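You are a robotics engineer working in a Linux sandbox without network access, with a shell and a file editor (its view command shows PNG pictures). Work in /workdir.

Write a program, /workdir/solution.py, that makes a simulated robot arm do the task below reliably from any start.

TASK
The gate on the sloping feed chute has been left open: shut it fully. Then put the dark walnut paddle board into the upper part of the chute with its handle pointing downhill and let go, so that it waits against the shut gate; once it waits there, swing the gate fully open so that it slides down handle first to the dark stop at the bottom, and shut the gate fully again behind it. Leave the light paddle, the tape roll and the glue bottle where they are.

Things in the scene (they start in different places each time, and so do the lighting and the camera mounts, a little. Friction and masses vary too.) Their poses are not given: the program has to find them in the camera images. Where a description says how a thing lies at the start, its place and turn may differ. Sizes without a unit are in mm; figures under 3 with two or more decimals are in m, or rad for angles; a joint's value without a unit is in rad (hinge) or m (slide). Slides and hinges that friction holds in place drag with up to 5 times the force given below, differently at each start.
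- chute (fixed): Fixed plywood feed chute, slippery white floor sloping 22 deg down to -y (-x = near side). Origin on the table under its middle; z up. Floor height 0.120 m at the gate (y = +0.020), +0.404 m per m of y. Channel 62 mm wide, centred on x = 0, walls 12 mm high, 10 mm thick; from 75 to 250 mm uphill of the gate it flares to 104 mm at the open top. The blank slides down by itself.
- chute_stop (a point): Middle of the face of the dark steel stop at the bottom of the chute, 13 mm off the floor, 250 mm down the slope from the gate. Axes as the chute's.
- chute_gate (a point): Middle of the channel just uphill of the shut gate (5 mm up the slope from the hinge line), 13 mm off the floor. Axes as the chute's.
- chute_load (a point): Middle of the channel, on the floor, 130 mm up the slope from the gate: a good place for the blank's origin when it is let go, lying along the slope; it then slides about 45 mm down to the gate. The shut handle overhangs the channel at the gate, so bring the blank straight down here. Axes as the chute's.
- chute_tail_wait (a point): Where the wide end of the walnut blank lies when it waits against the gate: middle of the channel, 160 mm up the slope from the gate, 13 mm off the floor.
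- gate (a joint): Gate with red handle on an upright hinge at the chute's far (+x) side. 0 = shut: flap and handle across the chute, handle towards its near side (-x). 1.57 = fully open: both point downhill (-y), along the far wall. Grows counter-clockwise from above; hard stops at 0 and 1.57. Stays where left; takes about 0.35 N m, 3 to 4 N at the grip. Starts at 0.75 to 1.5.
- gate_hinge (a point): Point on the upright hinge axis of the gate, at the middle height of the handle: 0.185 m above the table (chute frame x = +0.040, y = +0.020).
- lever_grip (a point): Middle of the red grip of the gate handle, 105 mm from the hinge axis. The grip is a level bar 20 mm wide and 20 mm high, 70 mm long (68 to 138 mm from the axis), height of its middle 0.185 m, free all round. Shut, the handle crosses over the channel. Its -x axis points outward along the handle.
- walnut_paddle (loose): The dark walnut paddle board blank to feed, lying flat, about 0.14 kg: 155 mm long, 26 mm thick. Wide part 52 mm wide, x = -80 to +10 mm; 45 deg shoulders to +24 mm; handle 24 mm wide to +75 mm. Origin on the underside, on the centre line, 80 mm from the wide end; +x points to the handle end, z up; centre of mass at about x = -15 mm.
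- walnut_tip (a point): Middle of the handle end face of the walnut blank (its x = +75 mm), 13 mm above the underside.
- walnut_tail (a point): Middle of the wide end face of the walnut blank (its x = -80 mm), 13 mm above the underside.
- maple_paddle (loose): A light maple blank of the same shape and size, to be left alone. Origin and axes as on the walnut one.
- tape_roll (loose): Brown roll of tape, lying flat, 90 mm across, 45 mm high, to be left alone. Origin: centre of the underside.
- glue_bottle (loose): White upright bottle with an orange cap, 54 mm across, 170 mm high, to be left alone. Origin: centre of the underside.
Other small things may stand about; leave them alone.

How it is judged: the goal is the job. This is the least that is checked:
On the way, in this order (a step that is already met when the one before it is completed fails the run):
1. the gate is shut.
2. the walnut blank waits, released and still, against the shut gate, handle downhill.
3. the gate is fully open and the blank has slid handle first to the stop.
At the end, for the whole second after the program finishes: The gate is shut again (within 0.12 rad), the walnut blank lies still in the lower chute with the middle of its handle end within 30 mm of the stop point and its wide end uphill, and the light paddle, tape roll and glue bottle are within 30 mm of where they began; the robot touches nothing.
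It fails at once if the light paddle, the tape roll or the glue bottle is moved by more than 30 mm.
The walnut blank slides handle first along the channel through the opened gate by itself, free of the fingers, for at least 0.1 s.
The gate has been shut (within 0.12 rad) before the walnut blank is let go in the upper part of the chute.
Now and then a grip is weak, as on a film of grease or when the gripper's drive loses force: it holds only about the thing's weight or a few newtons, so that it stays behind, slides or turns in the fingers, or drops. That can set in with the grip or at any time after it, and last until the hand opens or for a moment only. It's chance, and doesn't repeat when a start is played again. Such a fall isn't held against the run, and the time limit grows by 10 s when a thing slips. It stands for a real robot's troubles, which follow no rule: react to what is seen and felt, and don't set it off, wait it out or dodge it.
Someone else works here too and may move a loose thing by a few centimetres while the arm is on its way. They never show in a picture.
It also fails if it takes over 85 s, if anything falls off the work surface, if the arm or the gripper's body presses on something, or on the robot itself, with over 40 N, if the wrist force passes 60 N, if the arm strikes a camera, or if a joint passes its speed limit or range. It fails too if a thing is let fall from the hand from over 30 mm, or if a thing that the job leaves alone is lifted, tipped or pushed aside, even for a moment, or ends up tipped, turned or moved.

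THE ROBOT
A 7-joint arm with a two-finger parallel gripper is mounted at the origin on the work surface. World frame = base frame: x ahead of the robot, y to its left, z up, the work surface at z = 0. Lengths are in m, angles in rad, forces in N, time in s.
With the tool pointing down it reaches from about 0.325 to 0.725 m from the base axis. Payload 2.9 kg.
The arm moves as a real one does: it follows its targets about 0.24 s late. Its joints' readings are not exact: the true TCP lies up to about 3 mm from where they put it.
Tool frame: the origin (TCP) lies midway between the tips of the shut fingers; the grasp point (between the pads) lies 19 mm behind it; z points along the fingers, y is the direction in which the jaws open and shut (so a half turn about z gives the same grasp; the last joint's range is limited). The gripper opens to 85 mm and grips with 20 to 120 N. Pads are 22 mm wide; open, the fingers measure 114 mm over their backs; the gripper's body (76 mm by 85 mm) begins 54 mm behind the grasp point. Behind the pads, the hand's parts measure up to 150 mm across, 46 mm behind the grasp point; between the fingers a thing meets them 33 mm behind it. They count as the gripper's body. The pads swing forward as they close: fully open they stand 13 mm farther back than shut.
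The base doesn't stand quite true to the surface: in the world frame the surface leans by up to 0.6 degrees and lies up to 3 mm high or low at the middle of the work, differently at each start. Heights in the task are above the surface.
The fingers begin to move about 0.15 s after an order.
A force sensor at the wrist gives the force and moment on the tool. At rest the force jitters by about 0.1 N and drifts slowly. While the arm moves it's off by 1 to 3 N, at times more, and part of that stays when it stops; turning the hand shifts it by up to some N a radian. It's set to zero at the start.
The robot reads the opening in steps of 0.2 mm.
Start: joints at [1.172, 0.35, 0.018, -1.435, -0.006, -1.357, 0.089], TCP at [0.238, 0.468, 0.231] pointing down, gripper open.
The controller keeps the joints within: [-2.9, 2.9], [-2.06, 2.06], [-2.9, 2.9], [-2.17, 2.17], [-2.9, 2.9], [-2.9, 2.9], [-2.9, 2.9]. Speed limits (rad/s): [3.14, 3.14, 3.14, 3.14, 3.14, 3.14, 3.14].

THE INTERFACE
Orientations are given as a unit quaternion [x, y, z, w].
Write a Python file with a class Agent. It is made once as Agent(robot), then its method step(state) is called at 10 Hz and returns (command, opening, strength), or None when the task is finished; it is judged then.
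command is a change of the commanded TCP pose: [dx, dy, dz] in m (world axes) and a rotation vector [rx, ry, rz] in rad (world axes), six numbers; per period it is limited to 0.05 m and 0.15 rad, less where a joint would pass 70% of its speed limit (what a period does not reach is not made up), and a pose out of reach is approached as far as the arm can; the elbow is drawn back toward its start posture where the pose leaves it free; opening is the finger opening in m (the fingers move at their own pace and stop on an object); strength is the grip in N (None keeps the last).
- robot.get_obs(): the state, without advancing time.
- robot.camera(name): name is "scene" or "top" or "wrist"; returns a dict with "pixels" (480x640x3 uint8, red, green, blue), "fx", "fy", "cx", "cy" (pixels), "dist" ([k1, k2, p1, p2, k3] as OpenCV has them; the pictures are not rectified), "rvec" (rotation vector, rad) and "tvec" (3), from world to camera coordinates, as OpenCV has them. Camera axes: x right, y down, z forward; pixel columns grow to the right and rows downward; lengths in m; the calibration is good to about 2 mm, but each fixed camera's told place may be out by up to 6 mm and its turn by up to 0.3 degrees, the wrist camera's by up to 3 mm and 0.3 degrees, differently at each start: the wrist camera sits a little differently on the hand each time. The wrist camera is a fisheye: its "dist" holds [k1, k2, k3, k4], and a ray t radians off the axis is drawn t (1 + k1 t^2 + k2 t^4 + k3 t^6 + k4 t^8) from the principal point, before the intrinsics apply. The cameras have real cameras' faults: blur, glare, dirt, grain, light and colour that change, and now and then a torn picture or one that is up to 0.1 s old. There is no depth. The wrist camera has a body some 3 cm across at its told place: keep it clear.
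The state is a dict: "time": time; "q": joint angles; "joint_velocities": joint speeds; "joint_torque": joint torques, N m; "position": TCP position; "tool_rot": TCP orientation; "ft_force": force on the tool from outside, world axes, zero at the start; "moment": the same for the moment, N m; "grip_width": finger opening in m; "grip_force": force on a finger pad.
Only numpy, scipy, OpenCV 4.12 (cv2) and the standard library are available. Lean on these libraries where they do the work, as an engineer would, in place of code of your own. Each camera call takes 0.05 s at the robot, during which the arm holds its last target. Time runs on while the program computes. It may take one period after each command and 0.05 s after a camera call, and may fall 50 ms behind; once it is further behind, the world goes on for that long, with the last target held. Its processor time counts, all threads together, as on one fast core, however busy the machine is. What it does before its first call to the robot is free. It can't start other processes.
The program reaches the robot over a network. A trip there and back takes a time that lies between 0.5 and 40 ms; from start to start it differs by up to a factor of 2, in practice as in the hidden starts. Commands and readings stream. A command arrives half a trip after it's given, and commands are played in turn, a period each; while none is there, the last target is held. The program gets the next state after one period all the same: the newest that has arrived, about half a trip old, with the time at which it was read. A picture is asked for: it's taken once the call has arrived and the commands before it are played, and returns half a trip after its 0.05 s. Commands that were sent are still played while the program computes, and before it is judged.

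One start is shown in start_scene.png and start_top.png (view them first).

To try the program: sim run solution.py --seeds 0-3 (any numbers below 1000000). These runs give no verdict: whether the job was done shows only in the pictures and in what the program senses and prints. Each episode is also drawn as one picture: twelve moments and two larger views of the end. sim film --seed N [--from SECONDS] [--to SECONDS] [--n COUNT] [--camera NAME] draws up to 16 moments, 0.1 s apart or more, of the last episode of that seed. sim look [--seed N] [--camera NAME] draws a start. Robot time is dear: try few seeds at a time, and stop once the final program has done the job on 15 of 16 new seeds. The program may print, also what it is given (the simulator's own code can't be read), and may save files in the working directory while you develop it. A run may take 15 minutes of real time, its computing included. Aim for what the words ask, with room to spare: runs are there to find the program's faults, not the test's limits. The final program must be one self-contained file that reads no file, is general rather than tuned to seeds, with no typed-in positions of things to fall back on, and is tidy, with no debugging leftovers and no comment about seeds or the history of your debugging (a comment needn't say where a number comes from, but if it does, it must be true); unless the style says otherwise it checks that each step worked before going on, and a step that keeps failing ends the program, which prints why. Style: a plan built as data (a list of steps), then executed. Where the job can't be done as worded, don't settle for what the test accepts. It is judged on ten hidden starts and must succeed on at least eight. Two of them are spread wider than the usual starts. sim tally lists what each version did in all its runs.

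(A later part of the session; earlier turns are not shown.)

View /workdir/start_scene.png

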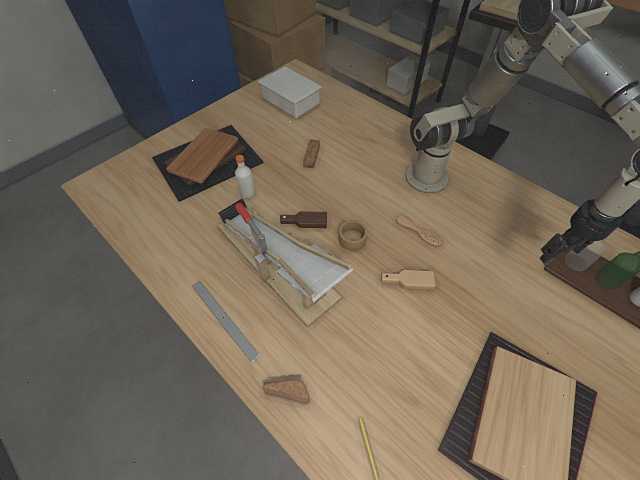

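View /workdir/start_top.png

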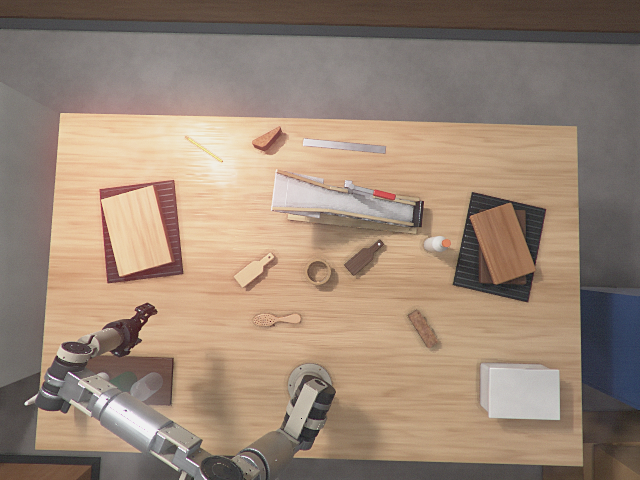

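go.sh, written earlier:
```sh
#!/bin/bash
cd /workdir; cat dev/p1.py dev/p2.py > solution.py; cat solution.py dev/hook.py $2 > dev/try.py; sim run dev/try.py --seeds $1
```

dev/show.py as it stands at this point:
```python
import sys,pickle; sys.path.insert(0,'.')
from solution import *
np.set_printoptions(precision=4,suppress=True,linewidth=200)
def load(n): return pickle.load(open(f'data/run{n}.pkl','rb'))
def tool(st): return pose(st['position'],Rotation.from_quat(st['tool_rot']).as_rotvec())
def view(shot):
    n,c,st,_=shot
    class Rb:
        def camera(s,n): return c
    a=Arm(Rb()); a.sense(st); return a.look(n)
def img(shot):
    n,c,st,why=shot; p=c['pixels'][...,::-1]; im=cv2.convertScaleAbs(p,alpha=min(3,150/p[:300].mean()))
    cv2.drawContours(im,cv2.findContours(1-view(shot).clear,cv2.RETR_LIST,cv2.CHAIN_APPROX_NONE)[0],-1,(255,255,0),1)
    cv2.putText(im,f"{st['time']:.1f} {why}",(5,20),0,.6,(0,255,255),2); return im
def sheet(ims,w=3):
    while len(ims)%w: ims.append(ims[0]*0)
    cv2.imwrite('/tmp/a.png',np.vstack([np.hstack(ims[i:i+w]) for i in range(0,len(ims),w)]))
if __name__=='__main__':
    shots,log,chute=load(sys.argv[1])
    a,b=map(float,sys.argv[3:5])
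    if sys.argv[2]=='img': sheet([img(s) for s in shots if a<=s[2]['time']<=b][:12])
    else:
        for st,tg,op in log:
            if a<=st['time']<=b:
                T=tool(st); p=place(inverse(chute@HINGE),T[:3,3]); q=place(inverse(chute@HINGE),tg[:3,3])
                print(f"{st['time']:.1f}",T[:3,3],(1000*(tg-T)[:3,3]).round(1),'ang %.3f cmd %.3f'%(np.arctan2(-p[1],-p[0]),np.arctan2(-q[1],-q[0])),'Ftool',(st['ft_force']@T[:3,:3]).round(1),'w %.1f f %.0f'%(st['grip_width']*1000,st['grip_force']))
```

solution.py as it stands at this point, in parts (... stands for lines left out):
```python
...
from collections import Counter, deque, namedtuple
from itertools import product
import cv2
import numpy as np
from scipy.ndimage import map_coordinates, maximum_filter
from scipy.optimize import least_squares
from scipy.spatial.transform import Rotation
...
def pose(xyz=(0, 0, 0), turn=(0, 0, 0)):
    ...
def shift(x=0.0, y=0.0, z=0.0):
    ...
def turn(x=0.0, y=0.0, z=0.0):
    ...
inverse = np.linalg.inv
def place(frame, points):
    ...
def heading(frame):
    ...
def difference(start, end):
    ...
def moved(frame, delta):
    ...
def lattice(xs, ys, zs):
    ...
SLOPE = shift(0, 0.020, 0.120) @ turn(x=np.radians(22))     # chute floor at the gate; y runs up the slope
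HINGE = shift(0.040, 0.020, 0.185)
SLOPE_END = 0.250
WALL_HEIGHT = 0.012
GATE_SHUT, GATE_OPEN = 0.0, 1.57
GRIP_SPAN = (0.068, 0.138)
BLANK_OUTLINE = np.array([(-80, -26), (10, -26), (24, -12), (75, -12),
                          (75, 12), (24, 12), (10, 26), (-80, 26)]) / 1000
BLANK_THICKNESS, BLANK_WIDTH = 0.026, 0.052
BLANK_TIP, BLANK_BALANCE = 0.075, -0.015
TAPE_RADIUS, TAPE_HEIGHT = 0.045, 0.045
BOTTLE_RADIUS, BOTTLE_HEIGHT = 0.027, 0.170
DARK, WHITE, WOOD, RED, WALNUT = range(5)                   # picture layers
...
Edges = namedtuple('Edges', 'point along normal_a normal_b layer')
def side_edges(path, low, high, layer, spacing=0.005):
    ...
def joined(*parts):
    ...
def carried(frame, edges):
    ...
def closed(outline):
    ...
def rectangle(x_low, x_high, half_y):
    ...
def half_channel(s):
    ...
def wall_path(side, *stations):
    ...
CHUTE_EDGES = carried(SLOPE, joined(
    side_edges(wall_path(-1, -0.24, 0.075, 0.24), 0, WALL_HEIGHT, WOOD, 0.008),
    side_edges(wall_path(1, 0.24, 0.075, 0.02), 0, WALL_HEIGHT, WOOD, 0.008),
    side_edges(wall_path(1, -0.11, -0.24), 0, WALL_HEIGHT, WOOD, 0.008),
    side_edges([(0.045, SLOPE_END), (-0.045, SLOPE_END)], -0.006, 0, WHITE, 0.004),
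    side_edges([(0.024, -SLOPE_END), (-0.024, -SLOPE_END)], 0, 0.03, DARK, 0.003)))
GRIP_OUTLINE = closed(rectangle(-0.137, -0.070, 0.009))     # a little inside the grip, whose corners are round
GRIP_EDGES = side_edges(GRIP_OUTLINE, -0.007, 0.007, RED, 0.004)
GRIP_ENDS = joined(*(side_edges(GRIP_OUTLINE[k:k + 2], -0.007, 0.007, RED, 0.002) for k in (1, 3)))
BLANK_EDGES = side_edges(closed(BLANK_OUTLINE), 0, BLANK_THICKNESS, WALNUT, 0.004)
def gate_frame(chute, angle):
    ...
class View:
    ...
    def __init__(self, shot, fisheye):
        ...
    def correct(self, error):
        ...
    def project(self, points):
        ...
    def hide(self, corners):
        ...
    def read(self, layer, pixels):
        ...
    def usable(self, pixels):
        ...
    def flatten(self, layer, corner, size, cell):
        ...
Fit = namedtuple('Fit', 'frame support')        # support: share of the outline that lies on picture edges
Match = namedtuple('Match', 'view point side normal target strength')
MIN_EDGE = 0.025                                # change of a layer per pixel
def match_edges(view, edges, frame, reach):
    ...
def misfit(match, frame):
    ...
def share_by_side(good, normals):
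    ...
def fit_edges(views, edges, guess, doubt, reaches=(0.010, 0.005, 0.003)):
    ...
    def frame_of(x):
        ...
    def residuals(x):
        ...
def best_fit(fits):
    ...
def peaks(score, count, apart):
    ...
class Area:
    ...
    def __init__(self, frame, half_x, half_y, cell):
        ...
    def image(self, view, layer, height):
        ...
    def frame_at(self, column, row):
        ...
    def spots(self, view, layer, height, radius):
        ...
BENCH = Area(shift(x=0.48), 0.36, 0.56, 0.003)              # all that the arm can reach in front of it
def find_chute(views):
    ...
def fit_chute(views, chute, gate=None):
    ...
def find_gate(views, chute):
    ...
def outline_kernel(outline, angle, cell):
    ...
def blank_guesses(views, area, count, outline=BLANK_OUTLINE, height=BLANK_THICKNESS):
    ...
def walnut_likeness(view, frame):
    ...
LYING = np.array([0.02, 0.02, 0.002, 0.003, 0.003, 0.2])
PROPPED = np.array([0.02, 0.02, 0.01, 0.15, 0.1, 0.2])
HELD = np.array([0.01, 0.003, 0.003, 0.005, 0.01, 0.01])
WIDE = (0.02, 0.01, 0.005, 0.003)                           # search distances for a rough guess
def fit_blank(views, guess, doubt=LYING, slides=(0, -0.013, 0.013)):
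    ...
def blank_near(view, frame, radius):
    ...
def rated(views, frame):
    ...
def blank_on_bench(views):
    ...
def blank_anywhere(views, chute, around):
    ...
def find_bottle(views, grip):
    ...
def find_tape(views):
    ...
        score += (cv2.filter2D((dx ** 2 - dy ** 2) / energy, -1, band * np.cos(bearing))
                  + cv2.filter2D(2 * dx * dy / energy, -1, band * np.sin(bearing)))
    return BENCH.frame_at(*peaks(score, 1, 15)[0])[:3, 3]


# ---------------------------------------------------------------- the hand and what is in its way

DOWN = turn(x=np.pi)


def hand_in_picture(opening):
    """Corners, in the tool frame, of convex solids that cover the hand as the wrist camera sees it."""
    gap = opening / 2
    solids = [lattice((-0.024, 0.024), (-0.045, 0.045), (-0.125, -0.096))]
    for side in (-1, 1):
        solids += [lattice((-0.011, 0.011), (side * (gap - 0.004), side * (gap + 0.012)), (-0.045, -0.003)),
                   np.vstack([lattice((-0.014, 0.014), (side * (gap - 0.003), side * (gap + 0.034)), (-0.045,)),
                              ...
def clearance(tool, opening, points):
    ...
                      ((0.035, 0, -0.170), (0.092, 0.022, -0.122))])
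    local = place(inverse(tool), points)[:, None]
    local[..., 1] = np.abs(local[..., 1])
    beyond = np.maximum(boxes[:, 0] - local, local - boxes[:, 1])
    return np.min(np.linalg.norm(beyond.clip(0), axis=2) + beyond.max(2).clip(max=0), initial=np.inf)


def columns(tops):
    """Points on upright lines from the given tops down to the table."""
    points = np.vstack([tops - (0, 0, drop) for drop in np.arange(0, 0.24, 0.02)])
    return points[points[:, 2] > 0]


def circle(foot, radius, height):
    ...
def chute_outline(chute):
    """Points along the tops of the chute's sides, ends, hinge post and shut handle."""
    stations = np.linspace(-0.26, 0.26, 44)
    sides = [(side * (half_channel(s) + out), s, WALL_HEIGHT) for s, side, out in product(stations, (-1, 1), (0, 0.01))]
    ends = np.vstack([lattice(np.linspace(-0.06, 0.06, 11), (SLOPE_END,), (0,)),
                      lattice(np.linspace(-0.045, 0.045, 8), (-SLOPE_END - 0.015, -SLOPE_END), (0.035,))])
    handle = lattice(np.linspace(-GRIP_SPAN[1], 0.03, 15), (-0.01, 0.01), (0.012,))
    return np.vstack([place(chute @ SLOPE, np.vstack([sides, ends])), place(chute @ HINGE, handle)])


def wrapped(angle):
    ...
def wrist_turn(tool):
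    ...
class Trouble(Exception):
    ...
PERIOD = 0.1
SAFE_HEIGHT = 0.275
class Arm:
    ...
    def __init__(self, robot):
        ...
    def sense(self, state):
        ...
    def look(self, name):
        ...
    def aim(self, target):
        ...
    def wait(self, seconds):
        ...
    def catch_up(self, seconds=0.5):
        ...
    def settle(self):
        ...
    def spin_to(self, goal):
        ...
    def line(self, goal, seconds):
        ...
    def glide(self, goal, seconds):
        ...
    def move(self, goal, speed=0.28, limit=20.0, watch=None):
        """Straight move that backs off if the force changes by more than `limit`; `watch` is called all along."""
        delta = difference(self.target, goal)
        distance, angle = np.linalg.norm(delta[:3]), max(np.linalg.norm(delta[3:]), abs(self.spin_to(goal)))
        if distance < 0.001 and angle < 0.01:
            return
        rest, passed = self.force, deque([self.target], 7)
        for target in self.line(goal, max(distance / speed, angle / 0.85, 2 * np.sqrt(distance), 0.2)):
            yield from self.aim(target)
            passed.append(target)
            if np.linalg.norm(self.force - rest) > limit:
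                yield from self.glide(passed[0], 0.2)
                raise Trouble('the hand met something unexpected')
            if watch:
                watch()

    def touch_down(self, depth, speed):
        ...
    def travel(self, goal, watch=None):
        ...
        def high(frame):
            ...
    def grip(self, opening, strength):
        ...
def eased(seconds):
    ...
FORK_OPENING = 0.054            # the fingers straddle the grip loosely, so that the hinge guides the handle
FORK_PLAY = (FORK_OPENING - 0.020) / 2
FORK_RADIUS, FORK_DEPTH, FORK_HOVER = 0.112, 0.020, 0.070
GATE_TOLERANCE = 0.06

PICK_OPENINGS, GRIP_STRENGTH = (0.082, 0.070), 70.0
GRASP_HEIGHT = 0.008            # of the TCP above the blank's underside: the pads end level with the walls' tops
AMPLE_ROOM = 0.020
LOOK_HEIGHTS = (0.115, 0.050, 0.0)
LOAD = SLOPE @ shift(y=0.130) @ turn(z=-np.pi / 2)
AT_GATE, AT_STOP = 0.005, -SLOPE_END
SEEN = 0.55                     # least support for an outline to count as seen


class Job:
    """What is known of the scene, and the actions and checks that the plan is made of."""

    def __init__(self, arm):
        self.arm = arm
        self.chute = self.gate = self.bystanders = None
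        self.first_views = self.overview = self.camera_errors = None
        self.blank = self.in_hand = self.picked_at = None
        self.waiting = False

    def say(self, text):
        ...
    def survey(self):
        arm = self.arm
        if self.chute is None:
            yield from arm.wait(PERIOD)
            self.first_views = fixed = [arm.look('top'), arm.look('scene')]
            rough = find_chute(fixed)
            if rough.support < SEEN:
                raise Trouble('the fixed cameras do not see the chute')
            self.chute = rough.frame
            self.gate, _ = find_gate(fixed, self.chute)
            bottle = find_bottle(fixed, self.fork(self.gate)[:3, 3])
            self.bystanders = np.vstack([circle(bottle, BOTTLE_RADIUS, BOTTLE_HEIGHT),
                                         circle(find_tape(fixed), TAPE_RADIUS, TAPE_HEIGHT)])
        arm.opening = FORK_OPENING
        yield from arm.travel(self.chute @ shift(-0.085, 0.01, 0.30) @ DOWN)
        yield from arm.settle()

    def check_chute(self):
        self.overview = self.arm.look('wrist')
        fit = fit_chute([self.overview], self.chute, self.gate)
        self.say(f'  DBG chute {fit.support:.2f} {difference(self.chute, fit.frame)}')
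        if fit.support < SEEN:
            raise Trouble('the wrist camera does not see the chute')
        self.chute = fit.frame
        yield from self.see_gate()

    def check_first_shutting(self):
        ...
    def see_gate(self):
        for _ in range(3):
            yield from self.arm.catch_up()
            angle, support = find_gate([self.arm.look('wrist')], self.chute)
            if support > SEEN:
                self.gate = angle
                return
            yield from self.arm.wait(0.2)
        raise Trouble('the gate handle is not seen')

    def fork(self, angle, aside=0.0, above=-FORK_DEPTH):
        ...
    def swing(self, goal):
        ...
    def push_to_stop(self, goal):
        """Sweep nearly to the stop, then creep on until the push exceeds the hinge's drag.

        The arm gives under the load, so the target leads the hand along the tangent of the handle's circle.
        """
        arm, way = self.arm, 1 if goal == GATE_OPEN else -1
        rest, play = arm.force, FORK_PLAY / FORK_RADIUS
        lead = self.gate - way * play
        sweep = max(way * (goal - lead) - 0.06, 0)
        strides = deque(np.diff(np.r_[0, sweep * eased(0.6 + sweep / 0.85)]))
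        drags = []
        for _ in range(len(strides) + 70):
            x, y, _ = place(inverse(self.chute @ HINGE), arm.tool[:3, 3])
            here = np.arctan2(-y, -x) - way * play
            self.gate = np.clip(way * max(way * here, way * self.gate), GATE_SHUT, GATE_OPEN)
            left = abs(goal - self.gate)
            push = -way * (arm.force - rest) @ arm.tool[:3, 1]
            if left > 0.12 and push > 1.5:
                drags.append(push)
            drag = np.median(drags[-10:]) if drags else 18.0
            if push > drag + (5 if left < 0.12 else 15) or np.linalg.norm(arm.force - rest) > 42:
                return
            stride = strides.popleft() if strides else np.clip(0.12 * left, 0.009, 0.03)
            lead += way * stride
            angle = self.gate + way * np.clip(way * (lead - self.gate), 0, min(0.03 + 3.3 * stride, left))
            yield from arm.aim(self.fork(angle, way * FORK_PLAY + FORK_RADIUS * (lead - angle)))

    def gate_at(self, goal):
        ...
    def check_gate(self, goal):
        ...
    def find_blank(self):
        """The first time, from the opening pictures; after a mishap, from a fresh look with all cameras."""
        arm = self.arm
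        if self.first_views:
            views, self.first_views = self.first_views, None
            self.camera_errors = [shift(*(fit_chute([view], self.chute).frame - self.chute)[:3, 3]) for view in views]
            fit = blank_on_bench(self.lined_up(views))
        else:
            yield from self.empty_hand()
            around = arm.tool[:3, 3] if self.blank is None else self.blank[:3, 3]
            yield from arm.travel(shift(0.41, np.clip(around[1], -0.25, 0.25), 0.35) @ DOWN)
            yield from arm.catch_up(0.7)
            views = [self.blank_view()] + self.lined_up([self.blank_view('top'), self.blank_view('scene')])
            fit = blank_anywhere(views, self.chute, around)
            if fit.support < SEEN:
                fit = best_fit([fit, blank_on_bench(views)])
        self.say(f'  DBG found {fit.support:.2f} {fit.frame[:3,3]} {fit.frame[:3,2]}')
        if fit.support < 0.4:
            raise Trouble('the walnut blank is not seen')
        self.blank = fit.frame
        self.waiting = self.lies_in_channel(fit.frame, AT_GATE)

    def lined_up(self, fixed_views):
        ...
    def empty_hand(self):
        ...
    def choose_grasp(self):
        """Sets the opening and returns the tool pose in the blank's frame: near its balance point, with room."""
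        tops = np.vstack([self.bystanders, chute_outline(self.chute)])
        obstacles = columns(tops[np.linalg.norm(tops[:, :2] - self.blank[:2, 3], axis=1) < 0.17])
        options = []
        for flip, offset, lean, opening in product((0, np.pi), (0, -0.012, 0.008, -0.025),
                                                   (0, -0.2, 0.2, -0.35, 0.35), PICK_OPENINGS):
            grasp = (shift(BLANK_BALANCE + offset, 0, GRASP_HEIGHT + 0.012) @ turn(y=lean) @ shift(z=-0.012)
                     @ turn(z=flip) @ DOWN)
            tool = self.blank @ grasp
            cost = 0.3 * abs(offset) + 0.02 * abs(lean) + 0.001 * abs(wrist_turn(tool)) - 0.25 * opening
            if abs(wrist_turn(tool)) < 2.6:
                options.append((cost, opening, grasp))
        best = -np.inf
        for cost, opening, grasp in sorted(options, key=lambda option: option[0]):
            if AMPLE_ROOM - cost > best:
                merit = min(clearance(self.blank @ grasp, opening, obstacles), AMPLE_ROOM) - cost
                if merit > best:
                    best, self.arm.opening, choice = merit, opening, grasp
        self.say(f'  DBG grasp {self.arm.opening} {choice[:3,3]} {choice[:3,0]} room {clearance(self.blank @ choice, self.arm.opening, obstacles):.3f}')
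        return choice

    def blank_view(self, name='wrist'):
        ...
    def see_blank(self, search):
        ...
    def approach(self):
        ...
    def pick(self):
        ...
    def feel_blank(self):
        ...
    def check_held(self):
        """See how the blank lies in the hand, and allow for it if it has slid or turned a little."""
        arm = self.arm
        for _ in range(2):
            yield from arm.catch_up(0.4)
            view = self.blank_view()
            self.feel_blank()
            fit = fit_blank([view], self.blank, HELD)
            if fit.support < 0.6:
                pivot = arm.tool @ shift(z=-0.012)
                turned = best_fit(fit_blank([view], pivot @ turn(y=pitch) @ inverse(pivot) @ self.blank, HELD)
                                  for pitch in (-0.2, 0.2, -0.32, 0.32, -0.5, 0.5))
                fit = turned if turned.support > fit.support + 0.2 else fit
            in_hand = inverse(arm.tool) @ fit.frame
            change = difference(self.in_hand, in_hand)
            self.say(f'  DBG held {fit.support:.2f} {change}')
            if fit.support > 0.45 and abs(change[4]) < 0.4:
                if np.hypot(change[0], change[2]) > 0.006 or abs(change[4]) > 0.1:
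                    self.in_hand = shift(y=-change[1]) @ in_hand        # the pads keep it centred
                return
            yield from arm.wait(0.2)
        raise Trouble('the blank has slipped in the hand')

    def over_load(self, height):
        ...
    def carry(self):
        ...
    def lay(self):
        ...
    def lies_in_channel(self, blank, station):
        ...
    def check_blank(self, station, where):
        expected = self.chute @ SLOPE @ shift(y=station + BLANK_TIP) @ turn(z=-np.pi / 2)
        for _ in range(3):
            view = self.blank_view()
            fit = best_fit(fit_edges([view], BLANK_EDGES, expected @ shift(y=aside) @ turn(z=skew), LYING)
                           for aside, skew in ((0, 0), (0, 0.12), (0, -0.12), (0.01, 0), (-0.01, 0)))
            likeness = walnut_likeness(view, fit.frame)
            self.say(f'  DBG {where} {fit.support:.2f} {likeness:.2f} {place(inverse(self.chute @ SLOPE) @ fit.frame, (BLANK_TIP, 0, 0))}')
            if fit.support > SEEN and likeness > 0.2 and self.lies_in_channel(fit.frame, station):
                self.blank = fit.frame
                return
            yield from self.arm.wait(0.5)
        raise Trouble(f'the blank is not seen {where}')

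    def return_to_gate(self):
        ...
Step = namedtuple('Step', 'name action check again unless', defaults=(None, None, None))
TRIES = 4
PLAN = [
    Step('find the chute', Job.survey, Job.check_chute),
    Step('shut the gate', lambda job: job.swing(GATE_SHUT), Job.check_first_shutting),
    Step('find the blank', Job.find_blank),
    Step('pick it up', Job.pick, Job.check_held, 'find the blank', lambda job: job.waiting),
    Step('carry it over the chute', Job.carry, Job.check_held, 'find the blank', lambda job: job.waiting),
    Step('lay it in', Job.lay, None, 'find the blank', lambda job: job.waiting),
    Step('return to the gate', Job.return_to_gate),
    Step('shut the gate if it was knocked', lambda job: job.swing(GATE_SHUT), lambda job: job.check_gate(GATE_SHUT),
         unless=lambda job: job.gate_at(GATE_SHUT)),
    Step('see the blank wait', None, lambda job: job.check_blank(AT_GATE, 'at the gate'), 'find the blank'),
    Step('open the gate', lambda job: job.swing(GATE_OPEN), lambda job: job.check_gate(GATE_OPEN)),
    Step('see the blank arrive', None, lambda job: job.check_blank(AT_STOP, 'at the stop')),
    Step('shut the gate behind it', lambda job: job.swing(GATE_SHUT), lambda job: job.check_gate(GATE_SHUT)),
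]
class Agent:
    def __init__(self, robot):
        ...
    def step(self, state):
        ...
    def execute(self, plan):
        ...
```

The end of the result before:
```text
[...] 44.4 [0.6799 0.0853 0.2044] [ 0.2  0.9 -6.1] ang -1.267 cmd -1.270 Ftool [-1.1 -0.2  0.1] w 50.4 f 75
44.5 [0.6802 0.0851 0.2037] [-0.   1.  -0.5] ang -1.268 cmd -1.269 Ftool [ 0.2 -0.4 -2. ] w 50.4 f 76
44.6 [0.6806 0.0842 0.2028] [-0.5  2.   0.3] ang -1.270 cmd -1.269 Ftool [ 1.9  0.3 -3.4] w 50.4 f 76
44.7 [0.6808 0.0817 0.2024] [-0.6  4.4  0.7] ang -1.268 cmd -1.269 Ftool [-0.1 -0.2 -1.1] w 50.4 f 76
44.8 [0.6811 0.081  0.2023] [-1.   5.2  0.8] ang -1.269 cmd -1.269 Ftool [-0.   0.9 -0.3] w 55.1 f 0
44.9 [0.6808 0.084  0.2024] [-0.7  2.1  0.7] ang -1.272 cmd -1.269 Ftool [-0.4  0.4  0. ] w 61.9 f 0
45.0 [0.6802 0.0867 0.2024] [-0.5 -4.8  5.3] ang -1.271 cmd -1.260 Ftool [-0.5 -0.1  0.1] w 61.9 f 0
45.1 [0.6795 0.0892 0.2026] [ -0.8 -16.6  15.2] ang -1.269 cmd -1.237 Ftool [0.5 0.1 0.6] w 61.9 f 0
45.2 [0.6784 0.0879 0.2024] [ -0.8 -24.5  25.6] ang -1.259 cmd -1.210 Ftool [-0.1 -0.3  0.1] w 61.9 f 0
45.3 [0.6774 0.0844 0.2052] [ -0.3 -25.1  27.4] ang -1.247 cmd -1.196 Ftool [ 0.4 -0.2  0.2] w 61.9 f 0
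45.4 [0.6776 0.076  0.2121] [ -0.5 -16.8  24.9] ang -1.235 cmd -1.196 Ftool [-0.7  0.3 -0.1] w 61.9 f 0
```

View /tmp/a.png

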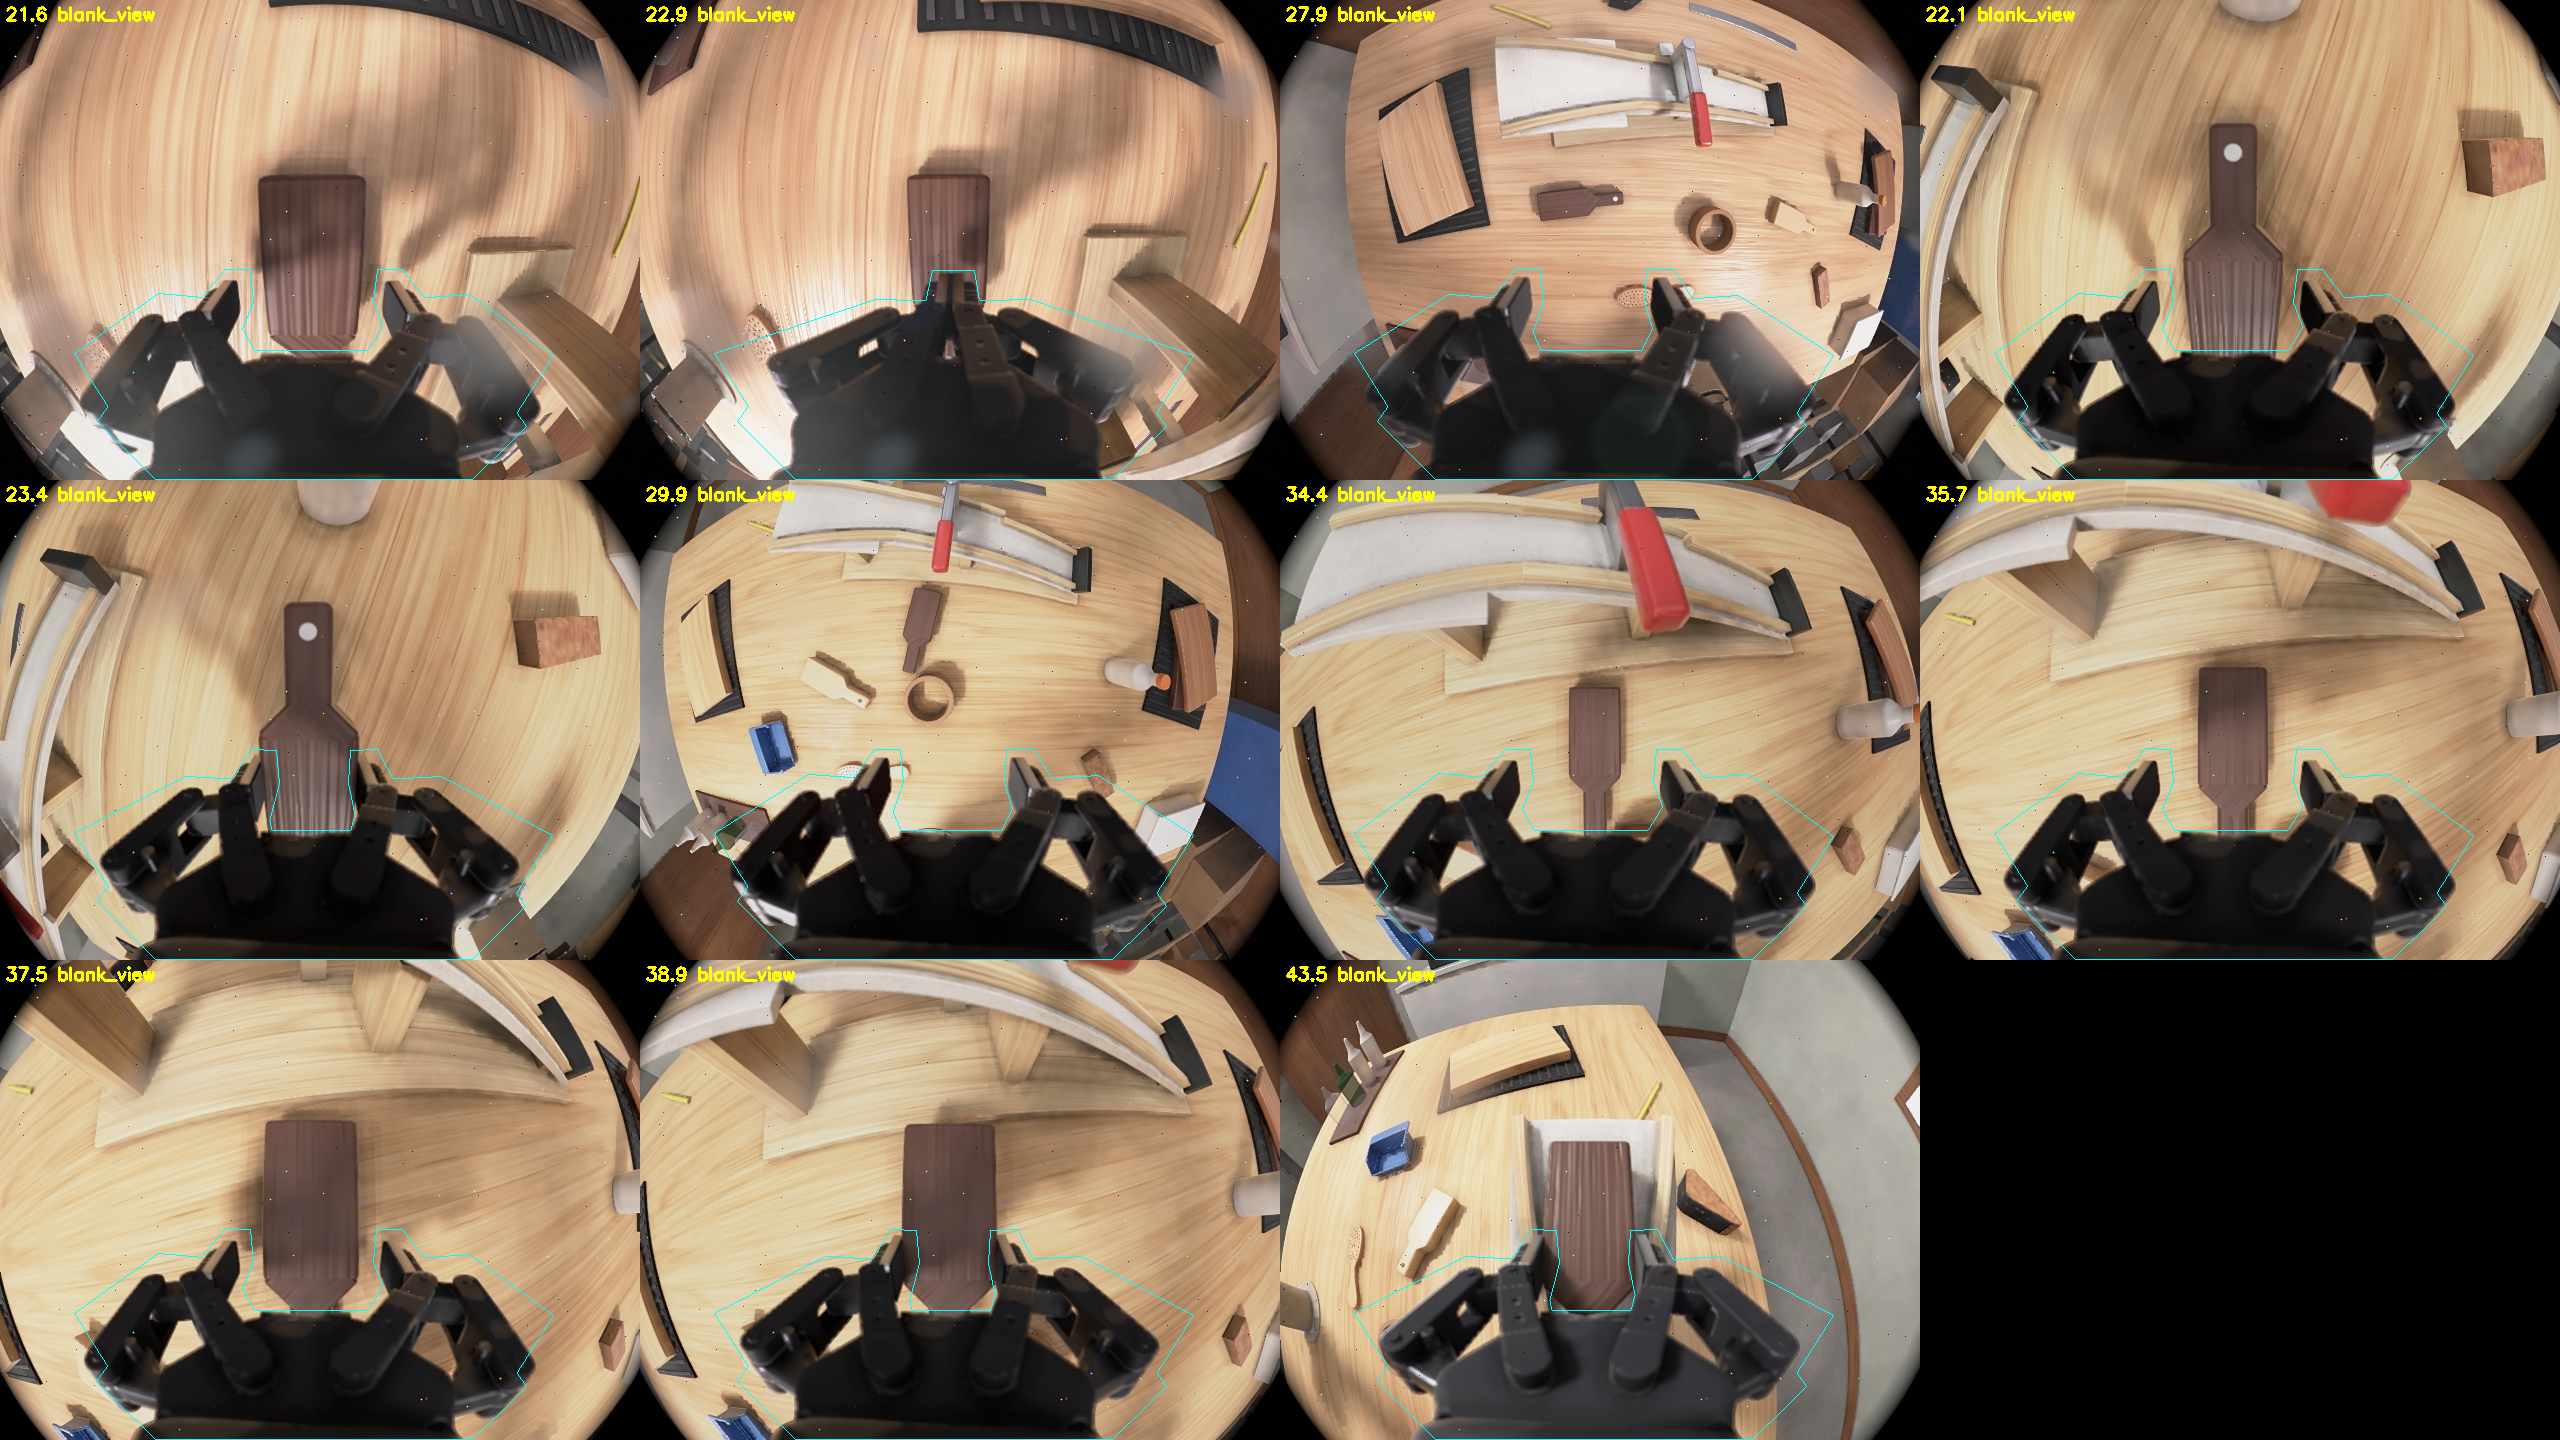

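```bash
cd /workdir; python3 dev/show.py 21 log 39 43 | awk '{print $1,$(NF-2),$NF}' | tr '\n' ';'; rm pics/look_*; for s in $(seq 100 147); do sim look --seed $s --camera top | awk '{print $2}'; done > /tmp/l.txt; python3 -c "
import cv2,numpy as np
ims=[]
for k,f in enumerate(open('/tmp/l.txt').read().split()):
    im=cv2.imread(f)[130:370,160:480].copy(); cv2.putText(im,str(100+k),(3,232),0,.5,(0,0,255),2); ims.append(im)
cv2.imwrite('/tmp/a.png',np.vstack([np.hstack(ims[i:i+6]) for i in range(0,48,6)]))
"
```

View /tmp/a.png

```text
39.0 50.4 76;39.1 50.4 76;39.2 50.4 76;39.4 50.4 76;39.5 50.4 76;39.5 50.4 76;39.6 50.4 76;39.8 50.4 75;39.9 50.4 75;40.0 50.4 75;40.0 50.4 75;40.1 50.4 75;40.2 50.4 75;40.4 50.4 75;40.5 50.4 75;40.5 50.4 75;40.6 50.4 75;40.8 50.4 75;40.9 50.4 75;41.0 50.4 75;41.0 50.4 75;41.1 50.4 75;41.2 50.4 75;41.4 50.4 75;41.5 50.4 75;41.5 50.4 75;41.6 50.4 75;41.8 50.4 75;41.9 50.4 75;42.0 50.4 75;42.0 50.4 75;42.1 50.4 75;42.2 50.4 75;42.4 50.4 75;42.5 50.4 75;42.5 50.4 75;42.6 50.4 75;42.8 50.4 75;42.9 50.4 75;43.0 50.4 75;
```

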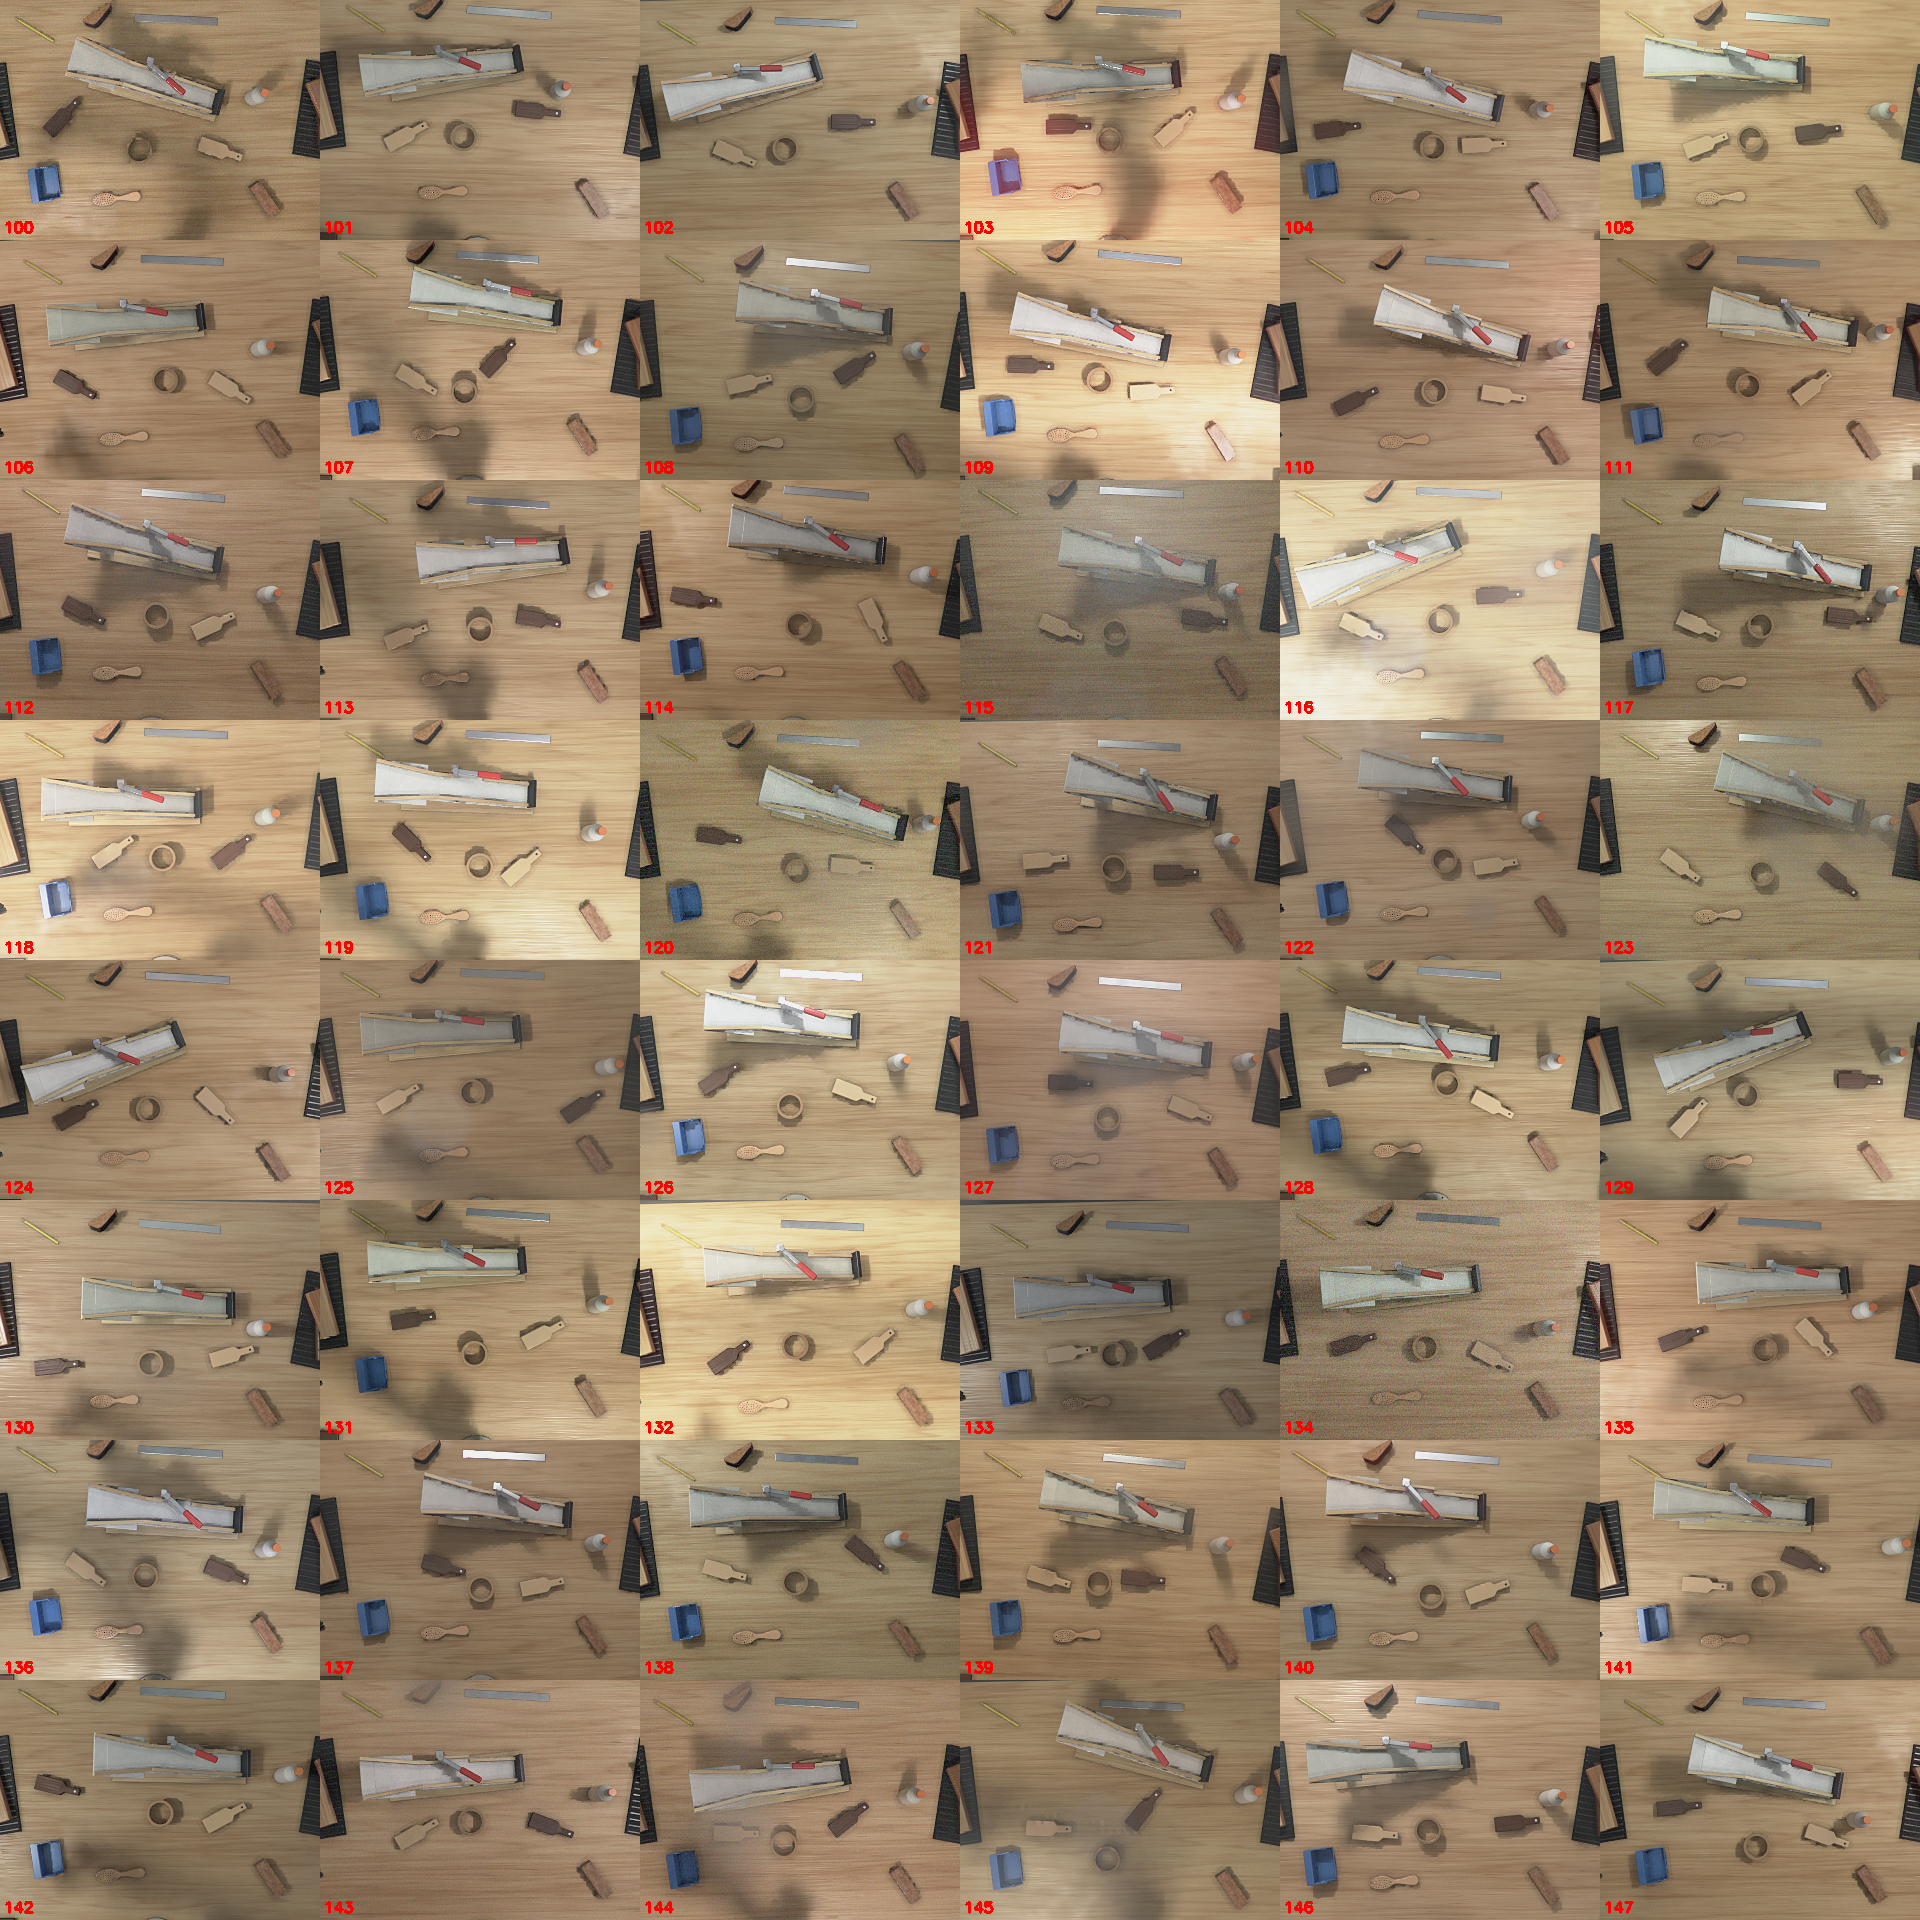

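```bash
cd /workdir; python3 - <<'E'
def rep(a,b):
    global s
    assert s.count(a)==1,a
    s=s.replace(a,b)
s=open('dev/p2.py').read()
rep('''            bottle = find_bottle(fixed, self.fork(self.gate)[:3, 3])
            self.bystanders = np.vstack([circle(bottle, BOTTLE_RADIUS, BOTTLE_HEIGHT),
                                         circle(find_tape(fixed), TAPE_RADIUS, TAPE_HEIGHT)])
''','''            self.first_grip = self.fork(self.gate)[:3, 3]
''')
rep('''            views, self.first_views = self.first_views, None
            self.camera_errors = [shift(*(fit_chute([view], self.chute).frame - self.chute)[:3, 3]) for view in views]
            fit = blank_on_bench(self.lined_up(views))
''','''            views, self.first_views = self.first_views, None
            self.camera_errors = [shift(*(fit_chute([view], self.chute).frame - self.chute)[:3, 3]) for view in views]
            fit = blank_on_bench(self.lined_up(views))
            bottle = find_bottle(views + [self.overview], self.first_grip)
            self.say(f'  DBG bottle {bottle} tape {find_tape(views)}')
            self.bystanders = np.vstack([circle(bottle, BOTTLE_RADIUS + 0.003, BOTTLE_HEIGHT),
                                         circle(find_tape(views), TAPE_RADIUS, TAPE_HEIGHT)])
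''')
rep("self.first_views = self.overview =","self.first_views = self.first_grip = self.overview =")
rep('''    handle = lattice(np.linspace(-GRIP_SPAN[1], 0.03, 15), (-0.01, 0.01), (0.012,))
    return np.vstack([place(chute @ SLOPE, np.vstack([sides, ends])), place(chute @ HINGE, handle)])
''','''    return np.vstack([place(chute @ SLOPE, np.vstack([sides, ends])), place(chute, SHUT_HANDLE)])
''')
rep('''DOWN = turn(x=np.pi)
''','''DOWN = turn(x=np.pi)
LOAD = SLOPE @ shift(y=0.130) @ turn(z=-np.pi / 2)          # where the blank is let go, in the chute's frame
SHUT_HANDLE = place(HINGE, lattice(np.linspace(-GRIP_SPAN[1], 0.03, 15), (-0.01, 0.01), (0.012,)))
''')
rep("LOAD = SLOPE @ shift(y=0.130) @ turn(z=-np.pi / 2)\nAT_GATE","AT_GATE")
rep('''def columns(''','''def room_at_load(grasp):
    """Clearance from the shut handle when the blank is laid in with a tool pose given in the blank's frame."""
    return clearance(LOAD @ grasp, BLANK_WIDTH, SHUT_HANDLE)


def columns(''')
rep("merit = min(clearance(self.blank @ grasp, opening, obstacles), AMPLE_ROOM) - cost","merit = min(clearance(self.blank @ grasp, opening, obstacles), room_at_load(grasp), AMPLE_ROOM) - cost")
rep("if fit.support > 0.45 and abs(change[4]) < 0.4:","if fit.support > GLIMPSED and abs(change[4]) < 0.4 and room_at_load(inverse(in_hand)) > 0.005:")
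rep('''        if fit.support < SEEN:
            return None''','''        if fit.support < (SEEN if search else GLIMPSED):
            return None''')
rep("SEEN = 0.55                     # least support for an outline to count as seen","SEEN, GLIMPSED = 0.55, 0.45     # least support for an outline in open view, and for one between the fingers")
rep("drag = np.median(drags[-10:]) if drags else 18.0","drag = np.median(drags[-10:]) if len(drags) > 2 else 18.0")
rep('''        for _ in range(3):
            view = self.blank_view()
            fit = best_fit(fit_edges''','''        for aside in (0.0, 0.04, -0.04):
            yield from self.arm.move(self.fork(self.gate, -aside, FORK_HOVER))
            yield from self.arm.catch_up()
            view = self.blank_view()
            fit = best_fit(fit_edges''')
rep("expected @ shift(y=aside) @ turn(z=skew), LYING)\n                           for aside, skew","expected @ shift(y=offset) @ turn(z=skew), LYING)\n                           for offset, skew")
rep('''                return
            yield from self.arm.wait(0.5)
''','''                return
''')
rep("if distance < 0.001 and angle < 0.01:","if distance < 0.002 and angle < 0.02:")
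open('dev/p2.py','w').write(s)
E
for s in 101 124 115 145; do dev/go.sh $s; done
```

```text
seed 101: ran (49.34 s, 2.0 s of it while the program computed)
  peaks (forces smoothed over 0.04 s; joint_speed as a share of its limit): {'wrist_N': 16.0, 'joint_speed': 0.41}
  printed:
      0.0 s  find the chute
      4.4 s    DBG chute 0.96 [-0.0023  0.0009  0.0038  0.006   0.0011  0.0007]
      4.4 s  shut the gate
     13.2 s    DBG chute 0.97 [ 0.0008 -0.0005  0.0003  0.001   0.0003  0.0061]
     13.2 s    the gate stands at -0.01 rad
     13.2 s  find the blank
     13.2 s    DBG bottle [ 0.57 -0.26  0.  ] tape [0.414 0.055 0.   ]
     13.2 s    DBG found 0.75 [ 0.5015 -0.2006  0.0001] [ 0.0003 -0.0005  1.    ]
     13.2 s  pick it up
     13.2 s    DBG grasp 0.082 [-0.0126  0.      0.0082] [0.9801 0.     0.1987] room 0.021
     18.5 s    DBG see 0.94 [ 0.0004  0.0022 -0.0029  0.0001 -0.0001  0.0037]
     19.8 s    DBG see 0.99 [-0.0004 -0.0003 -0.0016  0.0009 -0.0001 -0.0016]
     21.6 s    DBG see 0.90 [-0.0001 -0.0005 -0.0006  0.0016 -0.0002  0.0005]
     23.0 s    DBG held 0.99 [-0.0002 -0.0003  0.0026 -0.0001 -0.0038 -0.0001]
     23.0 s  carry it over the chute
     27.1 s    DBG held 0.85 [ 0.     -0.0006  0.0025 -0.0005 -0.0042  0.0023]
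     27.1 s  lay it in
     29.5 s    DBG touch [ 0.0024 -0.006  -0.008 ]
     30.4 s  return to the gate
     33.3 s  see the blank wait
     33.3 s    DBG at the gate 0.85 0.94 [-0.0019  0.0153 -0.0024]
     33.3 s  open the gate
     40.2 s    the gate stands at 1.56 rad
     40.2 s  see the blank arrive
     40.2 s    DBG at the stop 0.75 0.61 [-0.0081 -0.2521 -0.0006]
     40.2 s  shut the gate behind it
     48.0 s    the gate stands at -0.01 rad
     48.0 s  done
    saved run22
seed 101 drawn, picture: /workdir/pics/film_23_101.png
1 run
seed 124: stopped at 17.25 s: the arm or the gripper's body pressed on something with over 40 N (gripper body on chute_c6) (17.25 s, 2.04 s of it while the program computed)
  peaks (forces smoothed over 0.04 s; joint_speed as a share of its limit): {'wrist_N': 41.02, 'joint_speed': 0.78}
  printed:
      0.0 s  find the chute
      4.1 s    DBG chute 0.98 [-0.0128  0.0035 -0.0086  0.002   0.0002  0.0005]
      4.1 s  shut the gate
     12.5 s    DBG chute 0.97 [-0.0005  0.0004 -0.0002 -0.0015  0.      0.0011]
     12.5 s    the gate stands at 0.01 rad
     12.5 s  find the blank
     12.5 s    DBG bottle [ 0.504 -0.395  0.   ] tape [0.39  0.037 0.   ]
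     12.5 s    DBG found 0.53 [0.3757 0.2847 0.0039] [ 0.0002 -0.0003  1.    ]
     12.5 s  pick it up
     12.5 s    DBG grasp 0.07 [-0.015  0.     0.008] [-1.  0.  0.] room -0.004
seed 124 drawn, picture: /workdir/pics/film_24_124.png
1 run
seed 115: ran (49.59 s, 1.98 s of it while the program computed)
  peaks (forces smoothed over 0.04 s; joint_speed as a share of its limit): {'wrist_N': 17.91, 'joint_speed': 0.41}
  printed:
      0.0 s  find the chute
      4.7 s    DBG chute 0.93 [ 0.0019  0.0046  0.0002  0.0013 -0.0003  0.004 ]
      4.7 s  shut the gate
     14.1 s    DBG chute 0.96 [ 0.0003 -0.0009 -0.      0.0043 -0.0004  0.0049]
     14.1 s    the gate stands at -0.01 rad
     14.1 s  find the blank
     14.1 s    DBG bottle [ 0.492 -0.377  0.   ] tape [0.369 0.004 0.   ]
     14.1 s    DBG found 0.80 [ 0.4019 -0.3044 -0.0029] [ 0.     -0.0006  1.    ]
     14.1 s  pick it up
     14.1 s    DBG grasp 0.082 [-0.015  0.     0.008] [1. 0. 0.] room 0.028
     19.0 s    DBG see 0.99 [-0.0015 -0.0027 -0.0025 -0.0003  0.0002  0.0076]
     20.2 s    DBG see 1.00 [-0.0002  0.0004 -0.0005  0.     -0.0001 -0.0011]
     22.1 s    DBG see 0.90 [-0.0002  0.0002  0.0005  0.0012 -0.0001 -0.0002]
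     23.5 s    DBG held 0.95 [-0.0006 -0.0004  0.0017 -0.0006 -0.0069  0.0001]
     23.5 s  carry it over the chute
     27.4 s    DBG held 0.92 [-0.0007 -0.0005  0.0013 -0.0002 -0.0086  0.0003]
     27.4 s  lay it in
     29.9 s    DBG touch [ 0.0007 -0.0045 -0.0076]
     30.7 s  return to the gate
     33.7 s  see the blank wait
     33.7 s    DBG at the gate 0.85 0.93 [ 0.0028  0.0144 -0.0019]
     33.7 s  open the gate
     40.6 s    the gate stands at 1.56 rad
     40.6 s  see the blank arrive
     40.6 s    DBG at the stop 0.85 0.72 [-0.0103 -0.2488 -0.0002]
     40.6 s  shut the gate behind it
     48.2 s    the gate stands at -0.01 rad
     48.2 s  done
    saved run23
seed 115 drawn, picture: /workdir/pics/film_25_115.png
1 run
seed 145: ran (47.96 s, 1.95 s of it while the program computed)
  peaks (forces smoothed over 0.04 s; joint_speed as a share of its limit): {'wrist_N': 18.65, 'joint_speed': 0.39}
  printed:
      0.0 s  find the chute
      4.8 s    DBG chute 0.98 [ 0.0007  0.0033  0.0022  0.0076 -0.0026  0.0004]
      4.8 s  shut the gate
     13.6 s    DBG chute 0.98 [-0.0001  0.0004 -0.     -0.0003  0.0003  0.0003]
     13.6 s    the gate stands at -0.00 rad
     13.6 s  find the blank
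     13.6 s    DBG bottle [ 0.519 -0.434  0.   ] tape [0.318 0.034 0.   ]
     13.6 s    DBG found 0.93 [ 0.4806 -0.0984  0.0019] [-0.     -0.0004  1.    ]
     13.6 s  pick it up
     13.6 s    DBG grasp 0.082 [-0.015  0.     0.008] [1. 0. 0.] room 0.045
     17.4 s    DBG see 1.00 [-0.0008 -0.0001 -0.0025 -0.     -0.0004  0.0032]
     18.6 s    DBG see 0.97 [-0.0004 -0.0001 -0.0007  0.0003 -0.     -0.0012]
     20.5 s    DBG see 0.95 [-0.     -0.0003 -0.      0.0003  0.0004 -0.001 ]
     21.8 s    DBG held 0.95 [ 0.0001 -0.0001  0.0016 -0.0002 -0.0025  0.0001]
     21.8 s  carry it over the chute
     25.7 s    DBG held 0.90 [ 0.0006 -0.0001  0.0023 -0.0006 -0.0073 -0.0015]
     25.7 s  lay it in
     28.1 s    DBG touch [ 0.0005 -0.0016 -0.0028]
     28.9 s  return to the gate
     31.8 s  see the blank wait
     31.8 s    DBG at the gate 0.93 0.45 [-0.0008  0.0136 -0.0011]
     31.8 s  open the gate
     39.0 s    the gate stands at 1.58 rad
     39.0 s  see the blank arrive
     39.0 s    DBG at the stop 0.75 0.61 [-0.0027 -0.2548 -0.0012]
     39.0 s  shut the gate behind it
     46.6 s    the gate stands at 0.00 rad
     46.6 s  done
    saved run24
seed 145 drawn, picture: /workdir/pics/film_26_145.png
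1 run
```

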